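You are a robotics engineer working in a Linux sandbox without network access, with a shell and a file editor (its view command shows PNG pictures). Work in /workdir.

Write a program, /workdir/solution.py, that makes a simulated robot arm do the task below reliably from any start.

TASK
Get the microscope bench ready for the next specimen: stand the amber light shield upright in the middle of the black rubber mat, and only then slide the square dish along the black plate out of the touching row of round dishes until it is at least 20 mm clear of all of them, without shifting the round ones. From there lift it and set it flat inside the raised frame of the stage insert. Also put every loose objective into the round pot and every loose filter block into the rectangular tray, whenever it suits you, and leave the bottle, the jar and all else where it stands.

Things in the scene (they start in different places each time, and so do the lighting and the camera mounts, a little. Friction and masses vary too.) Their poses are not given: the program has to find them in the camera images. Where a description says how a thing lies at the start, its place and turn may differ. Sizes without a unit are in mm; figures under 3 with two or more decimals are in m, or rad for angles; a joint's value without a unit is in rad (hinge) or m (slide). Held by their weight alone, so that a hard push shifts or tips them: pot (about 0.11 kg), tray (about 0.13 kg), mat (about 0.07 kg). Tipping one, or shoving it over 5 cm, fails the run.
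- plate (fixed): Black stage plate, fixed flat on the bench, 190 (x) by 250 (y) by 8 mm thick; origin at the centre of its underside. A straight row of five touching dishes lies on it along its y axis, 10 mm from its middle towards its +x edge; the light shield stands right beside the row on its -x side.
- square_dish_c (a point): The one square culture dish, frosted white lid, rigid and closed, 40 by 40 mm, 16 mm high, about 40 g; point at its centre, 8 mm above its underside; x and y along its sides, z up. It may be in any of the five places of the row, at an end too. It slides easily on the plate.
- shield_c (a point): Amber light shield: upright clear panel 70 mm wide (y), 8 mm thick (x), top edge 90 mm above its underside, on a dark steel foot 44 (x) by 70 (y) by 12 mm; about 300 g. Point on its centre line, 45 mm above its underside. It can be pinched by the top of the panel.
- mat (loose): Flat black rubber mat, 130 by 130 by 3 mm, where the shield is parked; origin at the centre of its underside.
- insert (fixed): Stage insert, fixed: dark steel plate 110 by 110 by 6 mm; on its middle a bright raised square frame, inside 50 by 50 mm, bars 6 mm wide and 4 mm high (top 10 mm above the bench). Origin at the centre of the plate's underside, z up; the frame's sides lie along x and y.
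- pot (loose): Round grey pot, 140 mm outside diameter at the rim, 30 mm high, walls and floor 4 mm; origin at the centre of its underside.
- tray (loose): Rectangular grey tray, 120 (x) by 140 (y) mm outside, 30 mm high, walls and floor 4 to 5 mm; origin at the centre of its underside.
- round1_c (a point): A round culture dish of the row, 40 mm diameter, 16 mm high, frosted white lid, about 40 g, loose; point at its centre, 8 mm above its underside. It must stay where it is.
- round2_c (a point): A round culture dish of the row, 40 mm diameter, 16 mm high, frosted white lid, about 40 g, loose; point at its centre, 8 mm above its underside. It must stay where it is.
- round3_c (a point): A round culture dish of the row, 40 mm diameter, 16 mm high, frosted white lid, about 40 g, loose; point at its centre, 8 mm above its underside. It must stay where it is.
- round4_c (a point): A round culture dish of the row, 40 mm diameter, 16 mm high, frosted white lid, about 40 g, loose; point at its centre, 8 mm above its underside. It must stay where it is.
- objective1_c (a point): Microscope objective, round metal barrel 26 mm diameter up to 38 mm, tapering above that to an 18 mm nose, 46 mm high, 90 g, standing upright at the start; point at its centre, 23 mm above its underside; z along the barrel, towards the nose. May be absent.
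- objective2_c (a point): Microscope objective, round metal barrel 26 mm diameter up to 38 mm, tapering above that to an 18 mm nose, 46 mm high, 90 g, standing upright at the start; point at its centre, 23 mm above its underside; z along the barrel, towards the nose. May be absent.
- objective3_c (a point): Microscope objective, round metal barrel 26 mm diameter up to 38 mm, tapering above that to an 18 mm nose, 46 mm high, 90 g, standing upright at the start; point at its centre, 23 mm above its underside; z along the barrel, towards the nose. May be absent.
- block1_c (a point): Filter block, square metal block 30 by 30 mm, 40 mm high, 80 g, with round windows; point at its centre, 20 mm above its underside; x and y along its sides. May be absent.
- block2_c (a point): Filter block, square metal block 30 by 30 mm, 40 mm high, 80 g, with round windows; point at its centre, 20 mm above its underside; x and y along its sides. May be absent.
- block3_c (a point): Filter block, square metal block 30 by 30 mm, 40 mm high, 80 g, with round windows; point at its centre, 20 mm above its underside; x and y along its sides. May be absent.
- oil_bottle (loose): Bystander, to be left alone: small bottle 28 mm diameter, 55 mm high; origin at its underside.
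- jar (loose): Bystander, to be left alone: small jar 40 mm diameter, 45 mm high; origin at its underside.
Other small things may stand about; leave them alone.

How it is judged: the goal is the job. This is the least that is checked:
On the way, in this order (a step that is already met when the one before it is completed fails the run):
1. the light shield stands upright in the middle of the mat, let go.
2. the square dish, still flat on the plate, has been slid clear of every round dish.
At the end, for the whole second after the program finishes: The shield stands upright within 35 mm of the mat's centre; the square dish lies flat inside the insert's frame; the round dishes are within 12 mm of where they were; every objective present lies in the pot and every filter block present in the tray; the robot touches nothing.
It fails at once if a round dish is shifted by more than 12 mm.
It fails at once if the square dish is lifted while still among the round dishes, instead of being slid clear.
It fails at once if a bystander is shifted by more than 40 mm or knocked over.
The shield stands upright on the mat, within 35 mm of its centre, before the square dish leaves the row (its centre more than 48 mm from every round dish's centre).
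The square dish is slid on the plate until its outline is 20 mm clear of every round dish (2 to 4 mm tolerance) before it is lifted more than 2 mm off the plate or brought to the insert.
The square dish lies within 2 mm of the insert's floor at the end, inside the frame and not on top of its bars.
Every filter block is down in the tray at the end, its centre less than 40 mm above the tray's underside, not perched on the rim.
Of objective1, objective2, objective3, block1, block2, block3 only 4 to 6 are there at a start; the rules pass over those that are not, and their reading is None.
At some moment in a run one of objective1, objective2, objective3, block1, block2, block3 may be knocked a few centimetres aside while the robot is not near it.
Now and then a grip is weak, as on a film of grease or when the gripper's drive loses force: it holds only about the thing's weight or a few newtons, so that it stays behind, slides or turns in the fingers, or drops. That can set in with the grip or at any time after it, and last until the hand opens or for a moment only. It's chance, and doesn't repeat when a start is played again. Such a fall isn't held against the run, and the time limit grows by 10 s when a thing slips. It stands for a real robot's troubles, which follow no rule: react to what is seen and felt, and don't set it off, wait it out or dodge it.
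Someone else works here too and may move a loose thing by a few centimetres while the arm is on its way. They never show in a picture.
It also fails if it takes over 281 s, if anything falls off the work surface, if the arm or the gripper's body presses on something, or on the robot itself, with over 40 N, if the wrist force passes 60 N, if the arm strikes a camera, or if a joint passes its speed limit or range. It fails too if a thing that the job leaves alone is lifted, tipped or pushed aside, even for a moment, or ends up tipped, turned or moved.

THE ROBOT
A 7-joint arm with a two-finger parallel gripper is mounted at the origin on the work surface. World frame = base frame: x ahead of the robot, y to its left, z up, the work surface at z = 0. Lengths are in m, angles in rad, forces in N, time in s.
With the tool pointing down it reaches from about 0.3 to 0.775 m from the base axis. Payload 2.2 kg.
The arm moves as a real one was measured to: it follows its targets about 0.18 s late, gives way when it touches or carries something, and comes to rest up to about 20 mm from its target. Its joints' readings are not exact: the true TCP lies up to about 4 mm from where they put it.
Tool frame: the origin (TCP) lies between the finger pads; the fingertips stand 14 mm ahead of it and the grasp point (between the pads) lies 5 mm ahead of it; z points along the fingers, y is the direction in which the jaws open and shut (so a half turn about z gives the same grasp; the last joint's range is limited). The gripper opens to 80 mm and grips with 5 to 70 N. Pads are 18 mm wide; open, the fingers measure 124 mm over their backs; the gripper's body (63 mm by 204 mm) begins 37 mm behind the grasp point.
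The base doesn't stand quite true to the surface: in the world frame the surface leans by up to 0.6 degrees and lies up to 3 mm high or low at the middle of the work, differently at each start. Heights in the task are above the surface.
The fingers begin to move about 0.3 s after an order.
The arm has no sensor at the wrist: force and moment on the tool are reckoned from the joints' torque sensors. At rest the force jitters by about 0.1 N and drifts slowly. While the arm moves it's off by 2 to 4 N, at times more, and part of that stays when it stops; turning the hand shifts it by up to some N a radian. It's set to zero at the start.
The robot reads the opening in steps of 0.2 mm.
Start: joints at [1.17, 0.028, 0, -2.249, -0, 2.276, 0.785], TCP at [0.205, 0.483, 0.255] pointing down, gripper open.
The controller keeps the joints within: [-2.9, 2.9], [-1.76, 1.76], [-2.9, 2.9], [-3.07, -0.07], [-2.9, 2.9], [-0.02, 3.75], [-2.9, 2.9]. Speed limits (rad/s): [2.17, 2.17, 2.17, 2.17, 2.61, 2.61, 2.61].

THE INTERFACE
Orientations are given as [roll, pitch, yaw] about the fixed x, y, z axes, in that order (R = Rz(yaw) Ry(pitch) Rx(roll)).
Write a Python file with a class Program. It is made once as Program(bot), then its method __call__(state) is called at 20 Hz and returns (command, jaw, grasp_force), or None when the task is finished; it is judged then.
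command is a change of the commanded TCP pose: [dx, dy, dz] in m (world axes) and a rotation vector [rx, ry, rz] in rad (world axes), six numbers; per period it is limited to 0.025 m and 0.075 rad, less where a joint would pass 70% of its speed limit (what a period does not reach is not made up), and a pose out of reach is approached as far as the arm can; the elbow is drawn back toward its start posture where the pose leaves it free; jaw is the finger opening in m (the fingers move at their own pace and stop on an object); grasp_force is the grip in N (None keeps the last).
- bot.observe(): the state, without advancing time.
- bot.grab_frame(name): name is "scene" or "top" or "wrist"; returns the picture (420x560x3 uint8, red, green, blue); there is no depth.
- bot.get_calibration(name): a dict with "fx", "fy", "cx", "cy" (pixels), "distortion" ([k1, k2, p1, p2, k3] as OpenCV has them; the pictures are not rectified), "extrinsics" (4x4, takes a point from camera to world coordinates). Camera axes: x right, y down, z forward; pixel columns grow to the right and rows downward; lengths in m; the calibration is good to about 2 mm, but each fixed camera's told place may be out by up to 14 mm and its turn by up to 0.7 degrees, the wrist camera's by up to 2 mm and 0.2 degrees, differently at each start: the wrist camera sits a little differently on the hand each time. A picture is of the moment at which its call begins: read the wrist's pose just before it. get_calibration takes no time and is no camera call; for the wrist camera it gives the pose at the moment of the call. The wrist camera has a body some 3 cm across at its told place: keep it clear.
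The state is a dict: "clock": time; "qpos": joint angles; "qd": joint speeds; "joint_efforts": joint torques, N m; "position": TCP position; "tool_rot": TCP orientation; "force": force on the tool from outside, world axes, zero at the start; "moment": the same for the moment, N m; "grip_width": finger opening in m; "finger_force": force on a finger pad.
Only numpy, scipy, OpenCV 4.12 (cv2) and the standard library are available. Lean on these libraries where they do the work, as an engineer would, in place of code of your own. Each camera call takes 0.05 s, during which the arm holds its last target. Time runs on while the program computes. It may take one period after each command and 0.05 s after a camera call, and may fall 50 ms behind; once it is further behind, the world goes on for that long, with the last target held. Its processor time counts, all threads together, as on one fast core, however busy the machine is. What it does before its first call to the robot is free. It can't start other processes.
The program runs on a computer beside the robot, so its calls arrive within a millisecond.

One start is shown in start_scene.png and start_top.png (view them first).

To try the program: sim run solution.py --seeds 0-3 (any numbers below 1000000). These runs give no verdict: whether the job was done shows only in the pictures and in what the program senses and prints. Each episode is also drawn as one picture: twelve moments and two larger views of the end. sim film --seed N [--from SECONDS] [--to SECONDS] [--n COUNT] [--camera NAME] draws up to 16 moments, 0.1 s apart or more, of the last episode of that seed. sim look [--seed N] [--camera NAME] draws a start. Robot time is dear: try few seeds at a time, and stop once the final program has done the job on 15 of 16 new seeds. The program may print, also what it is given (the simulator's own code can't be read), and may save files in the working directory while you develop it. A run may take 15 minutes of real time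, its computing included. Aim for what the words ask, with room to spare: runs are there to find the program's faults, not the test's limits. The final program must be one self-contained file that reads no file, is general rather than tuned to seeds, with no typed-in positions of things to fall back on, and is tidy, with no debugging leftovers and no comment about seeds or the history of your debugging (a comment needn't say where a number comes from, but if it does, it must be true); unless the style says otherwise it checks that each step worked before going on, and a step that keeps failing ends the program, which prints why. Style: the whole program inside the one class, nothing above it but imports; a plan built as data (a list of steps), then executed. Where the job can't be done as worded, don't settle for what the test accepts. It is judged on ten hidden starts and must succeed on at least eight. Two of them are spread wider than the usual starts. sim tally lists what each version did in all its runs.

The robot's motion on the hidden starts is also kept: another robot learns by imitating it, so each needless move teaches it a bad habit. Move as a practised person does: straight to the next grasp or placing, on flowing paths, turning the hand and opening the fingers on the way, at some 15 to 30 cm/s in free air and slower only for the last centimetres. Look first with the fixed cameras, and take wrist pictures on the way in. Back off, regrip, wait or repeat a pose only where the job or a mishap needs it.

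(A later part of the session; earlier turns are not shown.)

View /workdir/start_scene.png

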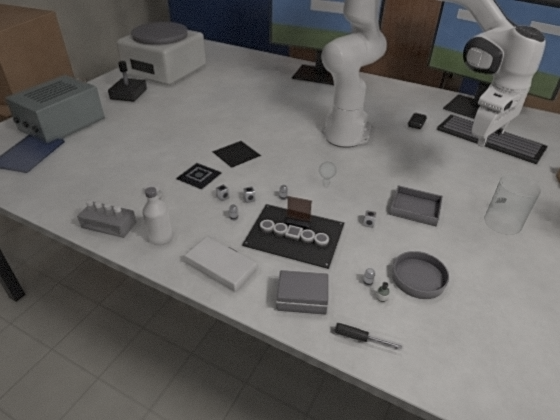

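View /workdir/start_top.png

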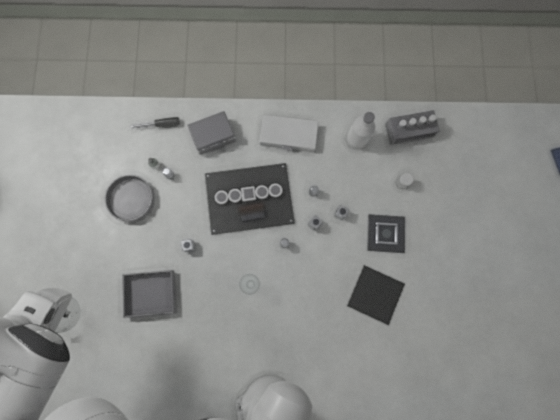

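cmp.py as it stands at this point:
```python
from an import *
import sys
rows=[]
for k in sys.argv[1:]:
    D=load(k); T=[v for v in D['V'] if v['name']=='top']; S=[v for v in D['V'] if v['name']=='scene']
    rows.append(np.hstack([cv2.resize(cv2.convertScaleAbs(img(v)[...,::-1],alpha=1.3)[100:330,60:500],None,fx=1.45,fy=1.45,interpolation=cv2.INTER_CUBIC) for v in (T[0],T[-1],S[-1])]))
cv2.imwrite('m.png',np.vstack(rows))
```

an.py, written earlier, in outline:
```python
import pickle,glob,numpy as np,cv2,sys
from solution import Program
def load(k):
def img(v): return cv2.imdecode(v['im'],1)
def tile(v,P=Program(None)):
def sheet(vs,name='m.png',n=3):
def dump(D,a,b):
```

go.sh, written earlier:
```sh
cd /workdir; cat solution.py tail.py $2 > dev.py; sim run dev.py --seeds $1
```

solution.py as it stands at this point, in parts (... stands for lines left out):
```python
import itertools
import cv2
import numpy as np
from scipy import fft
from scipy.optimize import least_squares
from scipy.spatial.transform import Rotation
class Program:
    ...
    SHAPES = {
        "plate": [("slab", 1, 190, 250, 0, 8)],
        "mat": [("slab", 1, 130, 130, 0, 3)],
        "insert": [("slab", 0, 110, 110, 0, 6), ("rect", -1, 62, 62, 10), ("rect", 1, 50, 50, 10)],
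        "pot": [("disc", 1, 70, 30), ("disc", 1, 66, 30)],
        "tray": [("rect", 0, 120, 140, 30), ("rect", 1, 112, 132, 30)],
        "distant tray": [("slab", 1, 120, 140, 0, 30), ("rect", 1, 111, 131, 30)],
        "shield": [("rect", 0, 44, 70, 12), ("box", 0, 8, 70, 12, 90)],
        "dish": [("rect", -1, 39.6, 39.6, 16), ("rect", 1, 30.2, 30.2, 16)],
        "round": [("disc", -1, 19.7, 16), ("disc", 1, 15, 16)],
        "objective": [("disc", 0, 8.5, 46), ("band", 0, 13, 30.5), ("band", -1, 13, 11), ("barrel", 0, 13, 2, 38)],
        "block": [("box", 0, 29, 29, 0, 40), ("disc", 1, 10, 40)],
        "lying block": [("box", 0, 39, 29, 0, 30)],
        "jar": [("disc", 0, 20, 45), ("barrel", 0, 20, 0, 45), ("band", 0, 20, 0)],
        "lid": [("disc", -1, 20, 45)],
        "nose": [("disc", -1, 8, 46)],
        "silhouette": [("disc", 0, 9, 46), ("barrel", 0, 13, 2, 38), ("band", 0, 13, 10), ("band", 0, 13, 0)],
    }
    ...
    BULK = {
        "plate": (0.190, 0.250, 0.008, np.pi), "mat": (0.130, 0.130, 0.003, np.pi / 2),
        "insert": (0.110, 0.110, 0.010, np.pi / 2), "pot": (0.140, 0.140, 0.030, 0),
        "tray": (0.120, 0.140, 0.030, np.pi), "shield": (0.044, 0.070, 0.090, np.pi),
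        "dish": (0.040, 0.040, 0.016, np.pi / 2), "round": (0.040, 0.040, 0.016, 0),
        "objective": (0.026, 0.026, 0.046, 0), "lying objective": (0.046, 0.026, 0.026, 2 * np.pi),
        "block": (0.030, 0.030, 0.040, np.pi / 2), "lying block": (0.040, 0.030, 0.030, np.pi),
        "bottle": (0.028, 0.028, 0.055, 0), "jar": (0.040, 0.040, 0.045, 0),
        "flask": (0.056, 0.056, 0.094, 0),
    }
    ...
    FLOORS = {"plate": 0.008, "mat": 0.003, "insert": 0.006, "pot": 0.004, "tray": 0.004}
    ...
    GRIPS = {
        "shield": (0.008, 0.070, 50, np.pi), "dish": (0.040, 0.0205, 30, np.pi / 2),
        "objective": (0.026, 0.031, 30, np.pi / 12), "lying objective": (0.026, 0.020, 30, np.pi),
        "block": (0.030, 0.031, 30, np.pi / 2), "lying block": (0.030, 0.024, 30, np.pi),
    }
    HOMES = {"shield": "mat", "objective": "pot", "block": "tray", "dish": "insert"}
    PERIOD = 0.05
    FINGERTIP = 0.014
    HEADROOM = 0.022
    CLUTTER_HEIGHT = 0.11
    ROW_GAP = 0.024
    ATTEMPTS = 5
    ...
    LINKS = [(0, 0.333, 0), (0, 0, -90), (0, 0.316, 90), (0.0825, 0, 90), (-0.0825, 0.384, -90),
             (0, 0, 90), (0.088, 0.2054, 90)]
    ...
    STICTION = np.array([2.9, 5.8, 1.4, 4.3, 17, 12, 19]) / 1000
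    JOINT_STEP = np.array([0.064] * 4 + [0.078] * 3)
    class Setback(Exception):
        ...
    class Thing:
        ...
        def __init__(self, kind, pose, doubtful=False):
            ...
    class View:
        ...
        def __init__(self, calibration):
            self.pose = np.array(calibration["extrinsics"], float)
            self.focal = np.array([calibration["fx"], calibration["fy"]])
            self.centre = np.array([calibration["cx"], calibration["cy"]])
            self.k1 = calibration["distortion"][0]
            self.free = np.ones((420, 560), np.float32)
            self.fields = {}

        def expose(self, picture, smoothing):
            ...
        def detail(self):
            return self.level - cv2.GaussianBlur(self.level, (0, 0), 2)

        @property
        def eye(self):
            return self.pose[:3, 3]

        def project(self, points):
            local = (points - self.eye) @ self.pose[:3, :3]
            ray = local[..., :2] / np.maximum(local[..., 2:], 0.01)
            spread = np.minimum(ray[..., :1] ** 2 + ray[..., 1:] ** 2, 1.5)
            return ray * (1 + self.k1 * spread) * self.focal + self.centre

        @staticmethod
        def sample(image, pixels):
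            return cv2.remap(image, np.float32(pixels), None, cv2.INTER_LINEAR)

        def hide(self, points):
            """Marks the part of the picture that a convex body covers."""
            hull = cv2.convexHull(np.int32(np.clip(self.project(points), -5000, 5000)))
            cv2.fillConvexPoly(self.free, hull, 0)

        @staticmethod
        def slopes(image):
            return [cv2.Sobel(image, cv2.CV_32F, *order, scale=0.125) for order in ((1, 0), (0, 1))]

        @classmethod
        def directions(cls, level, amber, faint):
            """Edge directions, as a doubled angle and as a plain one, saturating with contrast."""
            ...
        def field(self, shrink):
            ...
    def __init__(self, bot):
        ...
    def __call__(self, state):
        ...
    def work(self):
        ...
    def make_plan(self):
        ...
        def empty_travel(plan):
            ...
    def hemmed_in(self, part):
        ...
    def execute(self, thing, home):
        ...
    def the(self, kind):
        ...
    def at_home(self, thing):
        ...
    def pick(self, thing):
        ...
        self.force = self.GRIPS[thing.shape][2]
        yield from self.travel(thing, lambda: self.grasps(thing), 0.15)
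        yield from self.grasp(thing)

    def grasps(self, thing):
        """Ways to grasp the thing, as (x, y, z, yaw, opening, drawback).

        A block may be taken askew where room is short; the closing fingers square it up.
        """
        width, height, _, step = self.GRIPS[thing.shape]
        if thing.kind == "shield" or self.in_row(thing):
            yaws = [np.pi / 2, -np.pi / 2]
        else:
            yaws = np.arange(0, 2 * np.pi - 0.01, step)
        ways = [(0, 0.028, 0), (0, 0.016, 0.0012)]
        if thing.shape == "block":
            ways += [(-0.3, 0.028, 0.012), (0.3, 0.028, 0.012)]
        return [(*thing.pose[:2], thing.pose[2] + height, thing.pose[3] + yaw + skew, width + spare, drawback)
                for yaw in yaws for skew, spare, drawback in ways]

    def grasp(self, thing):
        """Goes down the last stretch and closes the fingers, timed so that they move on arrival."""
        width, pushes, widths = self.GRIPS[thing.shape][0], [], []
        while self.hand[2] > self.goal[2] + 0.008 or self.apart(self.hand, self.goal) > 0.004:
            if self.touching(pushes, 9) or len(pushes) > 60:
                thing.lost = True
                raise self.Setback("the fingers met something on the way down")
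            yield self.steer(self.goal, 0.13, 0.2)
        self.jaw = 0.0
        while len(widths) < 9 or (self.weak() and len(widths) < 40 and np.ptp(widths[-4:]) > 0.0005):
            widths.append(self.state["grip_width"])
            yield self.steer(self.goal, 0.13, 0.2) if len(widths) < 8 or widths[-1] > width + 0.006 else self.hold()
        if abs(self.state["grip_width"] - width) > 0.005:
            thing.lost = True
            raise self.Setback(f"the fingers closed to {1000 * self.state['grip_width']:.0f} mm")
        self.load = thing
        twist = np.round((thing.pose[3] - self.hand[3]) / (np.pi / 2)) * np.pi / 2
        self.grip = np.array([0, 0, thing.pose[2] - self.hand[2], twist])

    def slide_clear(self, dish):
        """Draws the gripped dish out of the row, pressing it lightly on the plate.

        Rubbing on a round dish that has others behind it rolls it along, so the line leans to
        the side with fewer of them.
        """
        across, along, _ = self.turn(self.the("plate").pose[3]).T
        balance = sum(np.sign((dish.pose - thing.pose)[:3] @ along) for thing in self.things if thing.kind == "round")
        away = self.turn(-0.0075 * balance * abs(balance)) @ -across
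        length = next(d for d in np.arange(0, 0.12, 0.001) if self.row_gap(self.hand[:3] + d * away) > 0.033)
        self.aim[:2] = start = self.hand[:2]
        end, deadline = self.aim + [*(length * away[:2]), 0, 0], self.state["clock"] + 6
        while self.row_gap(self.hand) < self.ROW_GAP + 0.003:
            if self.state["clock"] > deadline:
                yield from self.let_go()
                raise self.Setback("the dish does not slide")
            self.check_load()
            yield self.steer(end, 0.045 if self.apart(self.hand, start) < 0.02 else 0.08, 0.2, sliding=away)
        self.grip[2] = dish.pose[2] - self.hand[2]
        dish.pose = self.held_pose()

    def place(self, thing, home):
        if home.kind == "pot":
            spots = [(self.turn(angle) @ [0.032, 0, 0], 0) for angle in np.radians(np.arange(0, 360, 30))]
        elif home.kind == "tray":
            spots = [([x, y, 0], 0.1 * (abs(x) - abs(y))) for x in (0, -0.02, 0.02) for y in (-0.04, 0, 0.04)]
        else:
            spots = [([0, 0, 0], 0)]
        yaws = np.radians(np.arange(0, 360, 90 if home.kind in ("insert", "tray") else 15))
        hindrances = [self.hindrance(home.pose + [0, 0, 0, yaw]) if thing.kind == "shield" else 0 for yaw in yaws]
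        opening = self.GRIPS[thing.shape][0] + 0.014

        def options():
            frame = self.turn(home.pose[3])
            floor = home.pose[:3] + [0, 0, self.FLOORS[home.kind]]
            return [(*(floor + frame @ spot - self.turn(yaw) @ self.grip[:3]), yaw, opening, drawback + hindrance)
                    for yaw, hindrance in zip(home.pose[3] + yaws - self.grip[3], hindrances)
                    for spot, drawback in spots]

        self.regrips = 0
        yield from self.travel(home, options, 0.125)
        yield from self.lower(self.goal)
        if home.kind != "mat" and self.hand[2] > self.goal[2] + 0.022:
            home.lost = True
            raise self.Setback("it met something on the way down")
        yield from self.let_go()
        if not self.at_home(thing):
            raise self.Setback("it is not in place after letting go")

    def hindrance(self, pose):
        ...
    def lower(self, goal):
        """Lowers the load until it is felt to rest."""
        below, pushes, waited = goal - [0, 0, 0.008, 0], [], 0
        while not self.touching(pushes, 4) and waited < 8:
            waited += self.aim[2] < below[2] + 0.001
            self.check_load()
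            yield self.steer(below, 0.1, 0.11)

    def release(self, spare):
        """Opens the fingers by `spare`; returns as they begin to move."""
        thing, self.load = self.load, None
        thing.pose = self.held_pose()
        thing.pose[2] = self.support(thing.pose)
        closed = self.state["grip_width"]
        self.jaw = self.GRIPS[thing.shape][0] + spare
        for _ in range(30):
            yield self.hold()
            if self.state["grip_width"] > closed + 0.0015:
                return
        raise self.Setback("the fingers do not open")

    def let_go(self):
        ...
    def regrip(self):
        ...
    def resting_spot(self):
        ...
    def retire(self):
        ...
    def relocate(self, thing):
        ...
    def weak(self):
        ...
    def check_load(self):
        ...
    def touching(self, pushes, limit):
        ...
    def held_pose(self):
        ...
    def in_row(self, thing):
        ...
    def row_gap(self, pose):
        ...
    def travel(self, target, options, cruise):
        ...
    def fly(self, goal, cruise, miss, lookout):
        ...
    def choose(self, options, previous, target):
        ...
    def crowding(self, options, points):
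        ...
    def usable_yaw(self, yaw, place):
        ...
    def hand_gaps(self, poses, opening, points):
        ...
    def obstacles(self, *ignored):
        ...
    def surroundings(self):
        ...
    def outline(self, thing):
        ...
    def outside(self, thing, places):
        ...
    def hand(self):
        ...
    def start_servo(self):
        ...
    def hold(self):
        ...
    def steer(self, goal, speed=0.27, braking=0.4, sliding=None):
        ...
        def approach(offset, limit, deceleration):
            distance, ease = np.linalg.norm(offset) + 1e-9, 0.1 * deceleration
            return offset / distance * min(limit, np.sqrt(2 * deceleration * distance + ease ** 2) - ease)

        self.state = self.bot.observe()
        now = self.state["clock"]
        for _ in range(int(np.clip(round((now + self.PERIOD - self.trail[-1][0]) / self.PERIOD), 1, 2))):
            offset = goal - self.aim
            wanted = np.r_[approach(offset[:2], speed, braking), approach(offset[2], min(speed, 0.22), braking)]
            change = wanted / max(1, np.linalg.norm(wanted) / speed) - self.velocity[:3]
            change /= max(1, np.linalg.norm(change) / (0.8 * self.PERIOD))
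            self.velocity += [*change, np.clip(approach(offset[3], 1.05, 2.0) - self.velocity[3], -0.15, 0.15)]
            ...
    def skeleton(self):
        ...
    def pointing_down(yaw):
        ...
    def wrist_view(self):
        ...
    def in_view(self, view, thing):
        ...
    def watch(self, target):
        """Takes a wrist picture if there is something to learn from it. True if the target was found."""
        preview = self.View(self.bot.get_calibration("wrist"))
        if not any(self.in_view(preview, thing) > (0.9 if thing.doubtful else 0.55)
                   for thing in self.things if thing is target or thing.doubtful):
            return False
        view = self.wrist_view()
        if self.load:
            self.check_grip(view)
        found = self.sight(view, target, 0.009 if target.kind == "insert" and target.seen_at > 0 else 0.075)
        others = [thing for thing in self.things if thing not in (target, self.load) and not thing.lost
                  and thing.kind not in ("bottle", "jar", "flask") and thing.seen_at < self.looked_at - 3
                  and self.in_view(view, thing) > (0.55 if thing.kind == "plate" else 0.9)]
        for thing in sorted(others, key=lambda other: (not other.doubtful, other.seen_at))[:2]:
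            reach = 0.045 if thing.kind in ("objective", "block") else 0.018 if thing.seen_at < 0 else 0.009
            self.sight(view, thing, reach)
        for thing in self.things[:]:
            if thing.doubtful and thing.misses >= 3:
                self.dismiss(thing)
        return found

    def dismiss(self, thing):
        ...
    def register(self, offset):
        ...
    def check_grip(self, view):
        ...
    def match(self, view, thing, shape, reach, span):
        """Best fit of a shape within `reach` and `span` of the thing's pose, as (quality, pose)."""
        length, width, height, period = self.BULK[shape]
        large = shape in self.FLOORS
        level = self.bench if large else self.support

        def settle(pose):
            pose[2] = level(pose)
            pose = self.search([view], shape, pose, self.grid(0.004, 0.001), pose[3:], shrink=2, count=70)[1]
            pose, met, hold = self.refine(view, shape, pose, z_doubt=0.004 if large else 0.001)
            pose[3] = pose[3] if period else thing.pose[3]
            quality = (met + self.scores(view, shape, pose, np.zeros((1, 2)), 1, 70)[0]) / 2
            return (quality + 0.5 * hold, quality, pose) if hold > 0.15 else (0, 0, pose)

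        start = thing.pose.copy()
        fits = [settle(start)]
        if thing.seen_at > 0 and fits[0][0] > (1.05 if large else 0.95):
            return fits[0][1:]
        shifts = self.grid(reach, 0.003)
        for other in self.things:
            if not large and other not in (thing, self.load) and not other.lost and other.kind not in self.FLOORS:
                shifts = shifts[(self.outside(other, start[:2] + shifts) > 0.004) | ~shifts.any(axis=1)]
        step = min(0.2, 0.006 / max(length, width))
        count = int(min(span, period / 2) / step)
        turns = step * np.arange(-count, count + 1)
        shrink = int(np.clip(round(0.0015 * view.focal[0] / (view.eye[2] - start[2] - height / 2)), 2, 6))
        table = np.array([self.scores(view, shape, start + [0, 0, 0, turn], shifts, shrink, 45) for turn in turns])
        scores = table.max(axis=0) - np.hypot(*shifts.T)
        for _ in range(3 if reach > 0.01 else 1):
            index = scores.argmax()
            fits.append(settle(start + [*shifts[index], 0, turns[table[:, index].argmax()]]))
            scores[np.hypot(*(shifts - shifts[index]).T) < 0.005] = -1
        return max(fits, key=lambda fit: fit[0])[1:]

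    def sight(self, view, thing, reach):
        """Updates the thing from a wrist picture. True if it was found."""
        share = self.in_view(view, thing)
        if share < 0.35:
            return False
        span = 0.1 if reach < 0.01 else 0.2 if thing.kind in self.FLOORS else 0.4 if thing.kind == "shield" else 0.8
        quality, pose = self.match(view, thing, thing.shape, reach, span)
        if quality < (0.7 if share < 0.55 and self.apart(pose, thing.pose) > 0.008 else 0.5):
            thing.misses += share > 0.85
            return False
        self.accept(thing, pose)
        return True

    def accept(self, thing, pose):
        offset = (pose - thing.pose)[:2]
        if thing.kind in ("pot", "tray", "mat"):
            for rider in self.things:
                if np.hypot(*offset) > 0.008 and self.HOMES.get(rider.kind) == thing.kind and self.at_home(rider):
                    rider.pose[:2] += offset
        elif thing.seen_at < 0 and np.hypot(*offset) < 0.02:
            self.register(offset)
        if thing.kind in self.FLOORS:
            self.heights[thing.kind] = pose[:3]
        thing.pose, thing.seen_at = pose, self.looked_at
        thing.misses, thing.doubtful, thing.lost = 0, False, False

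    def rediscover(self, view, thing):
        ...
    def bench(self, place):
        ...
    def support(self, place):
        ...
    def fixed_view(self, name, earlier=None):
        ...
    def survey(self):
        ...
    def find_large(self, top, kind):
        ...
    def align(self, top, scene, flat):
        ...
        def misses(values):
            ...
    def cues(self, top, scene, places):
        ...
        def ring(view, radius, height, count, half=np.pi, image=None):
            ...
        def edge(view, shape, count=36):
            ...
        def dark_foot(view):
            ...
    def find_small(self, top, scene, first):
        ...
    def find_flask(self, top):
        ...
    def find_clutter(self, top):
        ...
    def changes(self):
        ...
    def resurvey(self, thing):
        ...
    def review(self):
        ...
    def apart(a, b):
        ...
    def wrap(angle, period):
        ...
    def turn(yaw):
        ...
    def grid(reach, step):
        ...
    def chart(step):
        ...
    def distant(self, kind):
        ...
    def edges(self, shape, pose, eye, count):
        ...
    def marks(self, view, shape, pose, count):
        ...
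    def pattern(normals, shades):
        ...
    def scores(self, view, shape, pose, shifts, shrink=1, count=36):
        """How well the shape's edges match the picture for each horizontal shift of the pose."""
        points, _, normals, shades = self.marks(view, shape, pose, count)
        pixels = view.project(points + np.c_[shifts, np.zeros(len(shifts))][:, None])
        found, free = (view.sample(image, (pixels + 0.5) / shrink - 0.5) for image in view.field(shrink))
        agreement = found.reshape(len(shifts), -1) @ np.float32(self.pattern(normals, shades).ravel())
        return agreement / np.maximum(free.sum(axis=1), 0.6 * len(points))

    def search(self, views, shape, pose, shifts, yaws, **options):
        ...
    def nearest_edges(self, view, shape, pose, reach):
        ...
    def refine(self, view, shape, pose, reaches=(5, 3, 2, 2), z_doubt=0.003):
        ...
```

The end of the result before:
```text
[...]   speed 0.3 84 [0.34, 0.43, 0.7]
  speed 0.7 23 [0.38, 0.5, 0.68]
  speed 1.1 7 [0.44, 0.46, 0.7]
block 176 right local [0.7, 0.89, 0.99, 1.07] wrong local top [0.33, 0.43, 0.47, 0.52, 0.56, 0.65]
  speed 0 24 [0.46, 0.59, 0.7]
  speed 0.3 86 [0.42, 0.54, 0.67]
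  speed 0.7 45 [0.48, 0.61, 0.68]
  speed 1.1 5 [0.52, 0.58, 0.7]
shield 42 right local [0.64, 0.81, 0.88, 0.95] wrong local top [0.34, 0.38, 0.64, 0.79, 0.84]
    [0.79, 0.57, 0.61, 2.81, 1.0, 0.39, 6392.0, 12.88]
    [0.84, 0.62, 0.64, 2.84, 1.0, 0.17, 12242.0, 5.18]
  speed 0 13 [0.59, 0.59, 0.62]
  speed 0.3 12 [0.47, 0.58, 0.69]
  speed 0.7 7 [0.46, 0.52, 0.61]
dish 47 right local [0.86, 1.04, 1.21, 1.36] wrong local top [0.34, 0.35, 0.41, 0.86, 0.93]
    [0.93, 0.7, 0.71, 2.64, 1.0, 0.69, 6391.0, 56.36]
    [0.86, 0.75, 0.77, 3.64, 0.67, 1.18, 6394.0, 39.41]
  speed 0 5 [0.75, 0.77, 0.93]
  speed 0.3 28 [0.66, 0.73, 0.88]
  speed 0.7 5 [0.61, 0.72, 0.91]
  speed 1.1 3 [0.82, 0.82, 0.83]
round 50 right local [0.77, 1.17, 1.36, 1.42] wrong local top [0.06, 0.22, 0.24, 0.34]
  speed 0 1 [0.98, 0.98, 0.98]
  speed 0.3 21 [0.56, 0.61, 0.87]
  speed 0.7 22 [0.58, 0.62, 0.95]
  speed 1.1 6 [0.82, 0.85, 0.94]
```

```bash
cd /workdir && python3 - <<'E'
s=open('solution.py').read()
def rep(a,b,n=1):
    global s
    assert s.count(a)==n,(s.count(a),a)
    s=s.replace(a,b)
a=s.index('        def project(self, points):');b=s.index('        @staticmethod\n        def sample')
s=s[:a]+'''        def project(self, points, shifts=None):
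            """Pixels of the points; with horizontal shifts given, one row of pixels for each shift."""
            local = np.moveaxis((points - self.eye) @ self.pose[:3, :3], -1, 0)
            if shifts is not None:
                local = np.float32(local[:, None]) + np.float32(shifts @ self.pose[:2, :3]).T[..., None]
            x, y = local[:2] / np.maximum(local[2], 0.01)
            zoom = 1 + self.k1 * np.minimum(x * x + y * y, 1.5)
            return np.stack([x * zoom * self.fx + self.cx, y * zoom * self.fy + self.cy], axis=-1)

'''+s[b:]
rep('''            self.focal = np.array([calibration["fx"], calibration["fy"]])
            self.centre = np.array([calibration["cx"], calibration["cy"]])
            self.k1 = calibration["distortion"][0]
''','''            self.fx, self.fy, self.cx, self.cy = (float(calibration[key]) for key in ("fx", "fy", "cx", "cy"))
            self.k1 = float(calibration["distortion"][0])
''')
rep("view.focal[0]","view.fx")
rep("pixels = view.project(points + np.c_[shifts, np.zeros(len(shifts))][:, None])\n        found, free = (view.sample(image, (pixels + 0.5) / shrink - 0.5) for","pixels = (view.project(points, shifts) + 0.5) / shrink - 0.5\n        found, free = (view.sample(image, pixels) for")
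rep("            self.fields = {}\n","            self.fields = {}\n            self.searched = False\n")
rep('''        if thing.seen_at > 0 and fits[0][0] > (1.05 if large else 0.95):
            return fits[0][1:]
''','''        if fits[0][0] > (0.78 if not large else 1.05 if thing.seen_at > 0 else np.inf):
            return fits[0][1:]
        view.searched = True
''')
rep('''            reach = 0.045 if thing.kind in ("objective", "block") else 0.018 if thing.seen_at < 0 else 0.009
            self.sight(view, thing, reach)''','''            reach = 0.045 if thing.kind in ("objective", "block") else 0.018 if thing.seen_at < 0 else 0.009
            if not view.searched:
                self.sight(view, thing, reach)''')
rep('''            thing.misses += share > 0.85
''','''            blurred = np.linalg.norm(self.state["qd"]) > 0.3
            thing.misses += share > 0.85 and (quality < 0.3 or not blurred)
''')
rep("np.hypot(*offset) < 0.02:","np.hypot(*offset) < (0.035 if self.sightings < 2 else 0.02):")
# grasp
rep('''        while self.hand[2] > self.goal[2] + 0.008 or self.apart(self.hand, self.goal) > 0.004:''','''        while not -0.002 < self.hand[2] - self.goal[2] < 0.008 or self.apart(self.hand, self.goal) > 0.004:''')
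a=s.index('        if abs(self.state["grip_width"] - width) > 0.005:');b=s.index('    def slide_clear')
s=s[:a]+'''        twist, excess = thing.pose[3] - self.hand[3], self.state["grip_width"] - width
        skew = self.wrap(twist, np.pi / 2)
        if not -0.005 < excess < 0.005 + (width * abs(skew) if thing.shape == "block" else 0):
            thing.lost = True
            raise self.Setback(f"the fingers closed to {1000 * self.state['grip_width']:.0f} mm")
        self.load = thing
        self.grip = np.array([0, 0, thing.pose[2] - self.hand[2], twist if excess > 0.003 else twist - skew])

'''+s[b:]
rep("A block may be taken askew where room is short; the closing fingers square it up.","Where room is short the fingers open less, and a block may be taken askew.")
rep("        opening = self.GRIPS[thing.shape][0] + 0.014\n",'        opening = self.state["grip_width"] + 0.014\n')
rep('''        while not self.touching(pushes, 4) and waited < 8:''','''        while not self.touching(pushes, 4) and waited < 6:''')
rep("            yield self.steer(below, 0.1, 0.11)","            yield self.steer(below, np.clip(0.016 + 3 * (self.aim[2] - goal[2]), 0.025, 0.1), 0.2)")
rep('''        self.jaw = self.GRIPS[thing.shape][0] + spare
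        for _ in range(30):
            yield self.hold()
''','''        self.jaw = closed + spare
        self.hold()
        rest = self.aim.copy()
        for _ in range(30):
            yield self.steer(rest)
''')
rep("approach(offset[3], 1.05, 2.0) - self.velocity[3], -0.15, 0.15)","approach(offset[3], 1.2, 2.2) - self.velocity[3], -0.17, 0.17)")
open('solution.py','w').write(s)
E
cat > drop.py <<'E'

_L=Program
class Program(_L):
    """forced drops: each kind once, at a different stage"""
    def __init__(s,bot):
        super().__init__(bot); s.done=set(); s.dropping=None
        ob=bot.observe; s.bot.observe=staticmethod(lambda: s.fake(ob()))
    def fake(s,st):
        if s.dropping and st['grip_width']>s.dropping[1]+.0015 and s.load: st=dict(st,grip_width=0.,finger_force=0.)
        return st
    def __call__(s,st):
        r=super().__call__(s.fake(st))
        if r is None: return r
        if s.dropping and not s.load: s.dropping=None
        if s.load and s.phase=='place' and not s.dropping and s.load.kind not in s.done and s.load.kind in DROPS and s.apart(s.hand,s.load.pose)>DROPS[s.load.kind]:
            s.done.add(s.load.kind); s.dropping=(s.load,st['grip_width']); s.ev('DROP',s.load.kind,s.hand*1e3)
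        return (r[0],.08,r[2]) if s.dropping else r
    def relocate(s,t):
        yield from super().relocate(t); s.ev('  found',t.shape,t.pose*1e3)
    def changes(s):
        c=super().changes(); s.ev('  changes',np.array(c).ravel()*1e3); return c
DROPS=dict(shield=.01,objective=.02,block=.02,dish=.005)
E
OMP_NUM_THREADS=1 python3 off.py 0 4; sh go.sh 6,7,8 drop.py
```

```text
0 1.08 fla0.00 bot0.00 blo0.00 blo0.00 blo0.00 jar0.00 obj0.00 obj0.00 obj0.00 shield [-52.31  17.46   0.  ] 3 524
1 1.08 fla0.00 bot0.00 blo0.00 blo0.00 obj0.00 obj0.00 jar0.00 shield [-55.96  -8.33   0.  ] 9 510
2 1.17 fla0.00 bot0.00 blo0.00 blo0.00 blo0.00 obj0.00 obj0.00 jar0.00 obj?0.00 shield [-60.19  19.75   0.  ] 11 505
3 1.2 fla0.00 bot0.00 blo0.00 blo0.00 blo0.00 jar0.00 obj0.00 obj0.00 obj0.00 shield [-66.76   5.68   0.  ] -9 592
seed 6: ran (70.1 s, 2.0 s of it while the program computed)
  peaks (forces smoothed over 0.04 s; joint_speed as a share of its limit): {'wrist_N': 10.0, 'joint_speed': 0.54}; upsets: ['objective1 knocked at 21.4 s']
  printed:
    0.00 survey fla bot blo blo jar obj obj
    1.13 plan shi blo obj obj blo dis
    6.23 DROP shield [ 604.8   -3.7  110.9 1524.4]
    Setback at 6.6 s, shield to mat: it slipped from the fingers
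    7.78   jump shield [-36.2  22.  -63.1   3.4]
    7.78   found shield [517.1  79.1   1.3  72.3]
    13.79 shield grasp@9.9 [-0.6  0.2  0.6  0.2] room [48.8 99. ] w 7.7 grip [  0.    0.  -70.6 -90. ] rel [ 0.6  0.2 -1.3  0. ] at [1.5 0.7 3.3]
    17.19 DROP block [ 526.9  182.9   82.2 1463.2]
    Setback at 17.5 s, block to tray: it slipped from the fingers
    18.44   jump block [ 15.8  49.3 -83.2  -0.4]
    18.44   found lying block [ 547.7  314.7    2.6 1424.2]
    24.35 lying block grasp@20.9 [ 1.5  0.7 -0.4  0.1] room [ 3.1 99. ] w 29.7 grip [  0.    0.  -23.6   0. ] rel [ 0.6 -0.2 -2.   0.3] at [2.9 0.9 3. ]
    25.05   jump objective [15.8 57.9  3.4  0. ]
    30.30 DROP objective [ 697.1  229.3  116.  3144.3]
    Setback at 30.6 s, objective to pot: it slipped from the fingers
    31.80   jump objective [-33.8  -4.1 -85.7  98.3]
    31.80   found lying objective [ 619.1  147.7    2.9 1711.9]
    39.41 lying objective grasp@34.8 [-0.1  1.2  0.6  0.1] room [50.1 59.3] w 25.2 grip [  0.    0.  -20.6   0. ] rel [ 1.1 -1.  -0.  -0.1] at [ 2.1 29.3  2.9]
    45.41 objective grasp@42.2 [ 0.3  0.3  0.8 -0. ] room [31.7 99. ] w 25.2 grip [  0.    0.  -31.8 -90. ] rel [ 0.3 -0.9  0.2 -0.1] at [  0.6 -32.6   3.6]
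    54.01 block grasp@49.0 [ 0.7 -1.7  0.5 -0.2] room [18.1 99. ] w 29.7 grip [  0.    0.  -31.5 -90. ] rel [ 0.7  1.   0.1 -0.2] at [ 1.8 44.   3.6]
    59.31   slide min [-64.2  -0.7  -0. ] max [1.2 0.8 0.2]
    59.46 DROP dish [ 590.2  -19.3   31.1 1485.6]
    Setback at 59.8 s, dish to insert: it slipped from the fingers
    60.66   jump dish [  1.7 -20.1 -36.3   0.6]
    60.66   found dish [589.  -56.    9.5  13.2]
    67.26 dish grasp@63.6 [ 0.6  0.8 -0.   0.1] room [35.8 99. ] w 39.7 grip [ -1.7   0.  -20.5   0. ] rel [ 0.3 -0.2  0.7 -0. ] at [ 1.  -1.3  6.2]
    68.11 END #4599 ['dish', 'shield', 'block', 'block', 'objective', 'objective'] reg [ 7.2 -5.2 -5.1 -2.5 -5.  -2.1 -2.7  0.1] cpu max 0.454
seed 7: ran (76.48 s, 2.88 s of it while the program computed)
  peaks (forces smoothed over 0.04 s; joint_speed as a share of its limit): {'wrist_N': 6.0, 'joint_speed': 0.6}; upsets: ['objective3 knocked at 31.2 s']
  printed:
    0.00 survey fla bot blo blo blo obj obj obj jar
    1.33 plan blo shi blo obj blo obj obj dis
    2.68   jump block [21.8  0.6  0.  -2.1]
    5.48 DROP block [414.5 111.4  74.7 264.2]
    Setback at 5.8 s, block to tray: it slipped from the fingers
    6.83   jump block [-34.4 -26.7 -81.5  -7.9]
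    6.83   found lying block [ 377.9   -1.     0.  -229.5]
    13.47 lying block grasp@9.3 [ 0.6  1.1 -0.   0.1] room [ 9.1 99. ] w 29.7 grip [  0.   0. -24.   0.] rel [ 1.4  0.3 -1.1 -0.1] at [2.1 0.7 4.3]
    18.22 DROP shield [ 537.1  165.8  115.6 1487.5]
    Setback at 18.6 s, shield to mat: it slipped from the fingers
    19.57   jump shield [ 12.  -39.4 -61.6  -1.6]
    19.57   found shield [471.4 168.    0.6 -48. ]
    24.68 shield grasp@21.7 [ 0.4  0.  -0.2  0.1] room [44. 99.] w 7.7 grip [  0.    0.  -69.8 -90. ] rel [ 0.3  0.9 -1.1 -0. ] at [-1.1  0.1  2.5]
    32.98 block grasp@27.3 [ 0.2 -0.   0.8 -0.2] room [35.5 99. ] w 30.0 grip [  0.    0.  -31.8   0. ] rel [ 1.6  0.1 -0.8 -0.1] at [  0.6 -38.5   3.9]
    36.48 DROP objective [ 553.7 -281.4  106.2   -1.6]
    Setback at 36.8 s, objective to pot: it slipped from the fingers
    37.73   jump objective [ 64.3  27.8 -88.9   0. ]
    37.73   found objective [ 555.  -201.4   -0.9    2.5]
    43.06 objective grasp@40.2 [0.2 0.  0.9 0.1] room [ 8.5 41. ] w 25.2 grip [  0.    0.  -31.9  -0. ] rel [ 0.4 -0.3 -0.2 -0.1] at [33.2 -0.1  4.4]
    51.76 block grasp@46.7 [ 0.   0.1  0.5 -0.2] room [26.6 99. ] w 29.7 grip [  0.    0.  -31.5   0. ] rel [ 1.2 -0.1 -1.  -0.1] at [ 0.5 40.4  4.3]
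    Setback at 53.8 s, objective to pot: the objective is not where it was expected
    54.42   changes [ 440. -173.  405. -458.  395.  317.]
    55.72   found lying objective [ 450.  -161.7    3.3 2008.1]
    61.81 objective grasp@58.2 [ 0.4  0.3 -0.3 -0.1] room [24.8 99. ] w 25.2 grip [  0.    0.  -30.7   0. ] rel [ 0.5 -0.8  0.1  0.3] at [-16.  -29.    4.1]
    66.76   slide min [-55.7   0.   -0.3] max [0.5 6.  0.2]
    66.91 DROP dish [ 539.6  145.2   30.1 1401.2]
    Setback at 67.3 s, dish to insert: it slipped from the fingers
    68.11   jump dish [-17.2  28.  -42.3  -6. ]
    68.11   found dish [ 514.4  201.2    1.3 -182.4]
    73.51 dish grasp@70.3 [ 0.3 -0.3  0.8  0. ] room [28.9 99. ] w 39.7 grip [  0.    0.  -21.3 -90. ] rel [ 0.7 -0.2 -0.8  0.1] at [0.4 0.3 6.2]
    74.36 END #4598 ['dish', 'shield', 'block', 'block', 'block', 'objective', 'objective', 'objective'] reg [21.8  0.6 -0.3  0.1  1.2 -3.8 -0.7 -2.7] cpu max 0.459
seed 8: ran (33.26 s, 10.41 s of it while the program computed)
  peaks (forces smoothed over 0.04 s; joint_speed as a share of its limit): {'wrist_N': 4.64, 'joint_speed': 0.56}; upsets: ['block2 knocked at 16.4 s']
  printed:
    0.00 survey fla bot blo blo blo obj obj obj jar
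    1.29 plan shi blo blo blo obj obj obj dis
    6.09 DROP shield [ 541.9   41.2  113.9 1790.3]
    Setback at 6.4 s, shield to mat: it slipped from the fingers
    8.32   changes [510. 187. 580. 237. 565. 142.]
    Setback at 13.6 s, shield to mat: it cannot be found
    14.38   changes [510. 187. 580. 237. 565. 142.]
    Setback at 19.5 s, shield to mat: it cannot be found
    20.22   changes [605. 302. 510. 187. 565. 232.]
    Setback at 25.9 s, shield to mat: it cannot be found
    26.62   changes [605. 302. 560. 227. 630. 197.]
    Setback at 31.8 s, shield to mat: it cannot be found
    Stopped: no success in 5 attempts, shield to mat: it cannot be found
    31.81 END #4597 [] reg [ -0.6 -10.3  -0.2  -2.2] cpu max 0.505
seed 6 drawn, picture: /workdir/pics/film_60_6.png
seed 7 drawn, picture: /workdir/pics/film_60_7.png
seed 8 drawn, picture: /workdir/pics/film_60_8.png
3 run
```

```bash
cd /workdir && sim tally | tail -2; python3 cmp.py 4599 4598 4597; python3 -c "
from an import *
D=load(4598); fits(D,51.7,59)
a=[v for v in D['V'] if 52<v['st']['clock']<59 and v['name']=='wrist']
D=load(4597); b=[v for v in D['V'] if 6.4<v['st']['clock']<13 and v['name']=='wrist']
sheet(a[:9]+b[:3],'n.png')"
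```

View /workdir/m.png

View /workdir/n.png

```text
version 9, dev.py: 3 runs, on seeds 6-8; peak wrist force 10 N, highest fall 62 mm, largest shift of a thing to be left alone 0 mm
The program as it stands hasn't run.
51.76 z56 block 0.82 [ 444.8 -355.4    2.6   66.6] view 1.00 0.02 None
52.56 z146 objective 0.00 [ 601.9 -180.7   -0.1    0. ] view 0.81 0.075 None
52.86 z149 objective 0.00 [ 601.3 -182.9   -0.1    0. ] view 1.00 0.075 None
53.16 z156 objective 0.00 [ 601.4 -183.3   -0.1    0. ] view 1.00 0.075 None
53.46 z169 objective 0.00 [ 601.6 -184.    -0.1    0. ] view 1.00 0.075 None
53.76 z185 objective 0.00 [ 600.5 -183.9   -0.1    0. ] view 1.00 0.075 None
53.81 z188 objective 0.00 [ 601.5 -184.4   -0.1    0. ] view 1.00 0.1 None
53.81 z188 lying objective 0.00 [ 608.5 -184.2   -0.1   -0.5] view 1.00 0.1 None
54.11 z196 objective 0.00 [ 601.4 -184.5   -0.1    0. ] view 1.00 0.1 None
54.11 z196 lying objective 0.00 [ 607.5 -184.4   -0.1    0.4] view 1.00 0.1 None
55.72 z159 objective 0.32 [ 501.1 -217.9    3.3    0. ] view 1.00 0.1 None
55.72 z159 lying objective 0.72 [ 450.  -161.7    3.3  115.1] view 1.00 0.1 None
56.01 z159 objective 0.70 [413.2 -90.3  -0.4   0. ] view 1.00 0.075 None
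56.01 z159 pot 0.89 [ 469.4 -190.2   -1.    -0. ] view 1.00 0.009 None
56.01 z159 objective 0.64 [ 502.7 -191.3    3.5   -0.1] view 1.00 0.045 None
56.31 z145 objective 0.75 [412.5 -89.6  -0.3   0. ] view 1.00 0.075 None
56.61 z111 objective 0.74 [412.  -88.8  -0.2   0. ] view 1.00 0.075 None
56.91 z91 objective 0.78 [411.2 -88.5  -0.6   0. ] view 1.00 0.075 None
58.96 z114 pot 0.83 [ 469.3 -188.6   -0.8   -0. ] view 0.66 0.075 [  0.    0.  -30.7   0. ]
58.96 z114 lying objective 0.69 [ 449.8 -160.4    3.4  115.4] view 1.00 0.045 [  0.    0.  -30.7   0. ]
```

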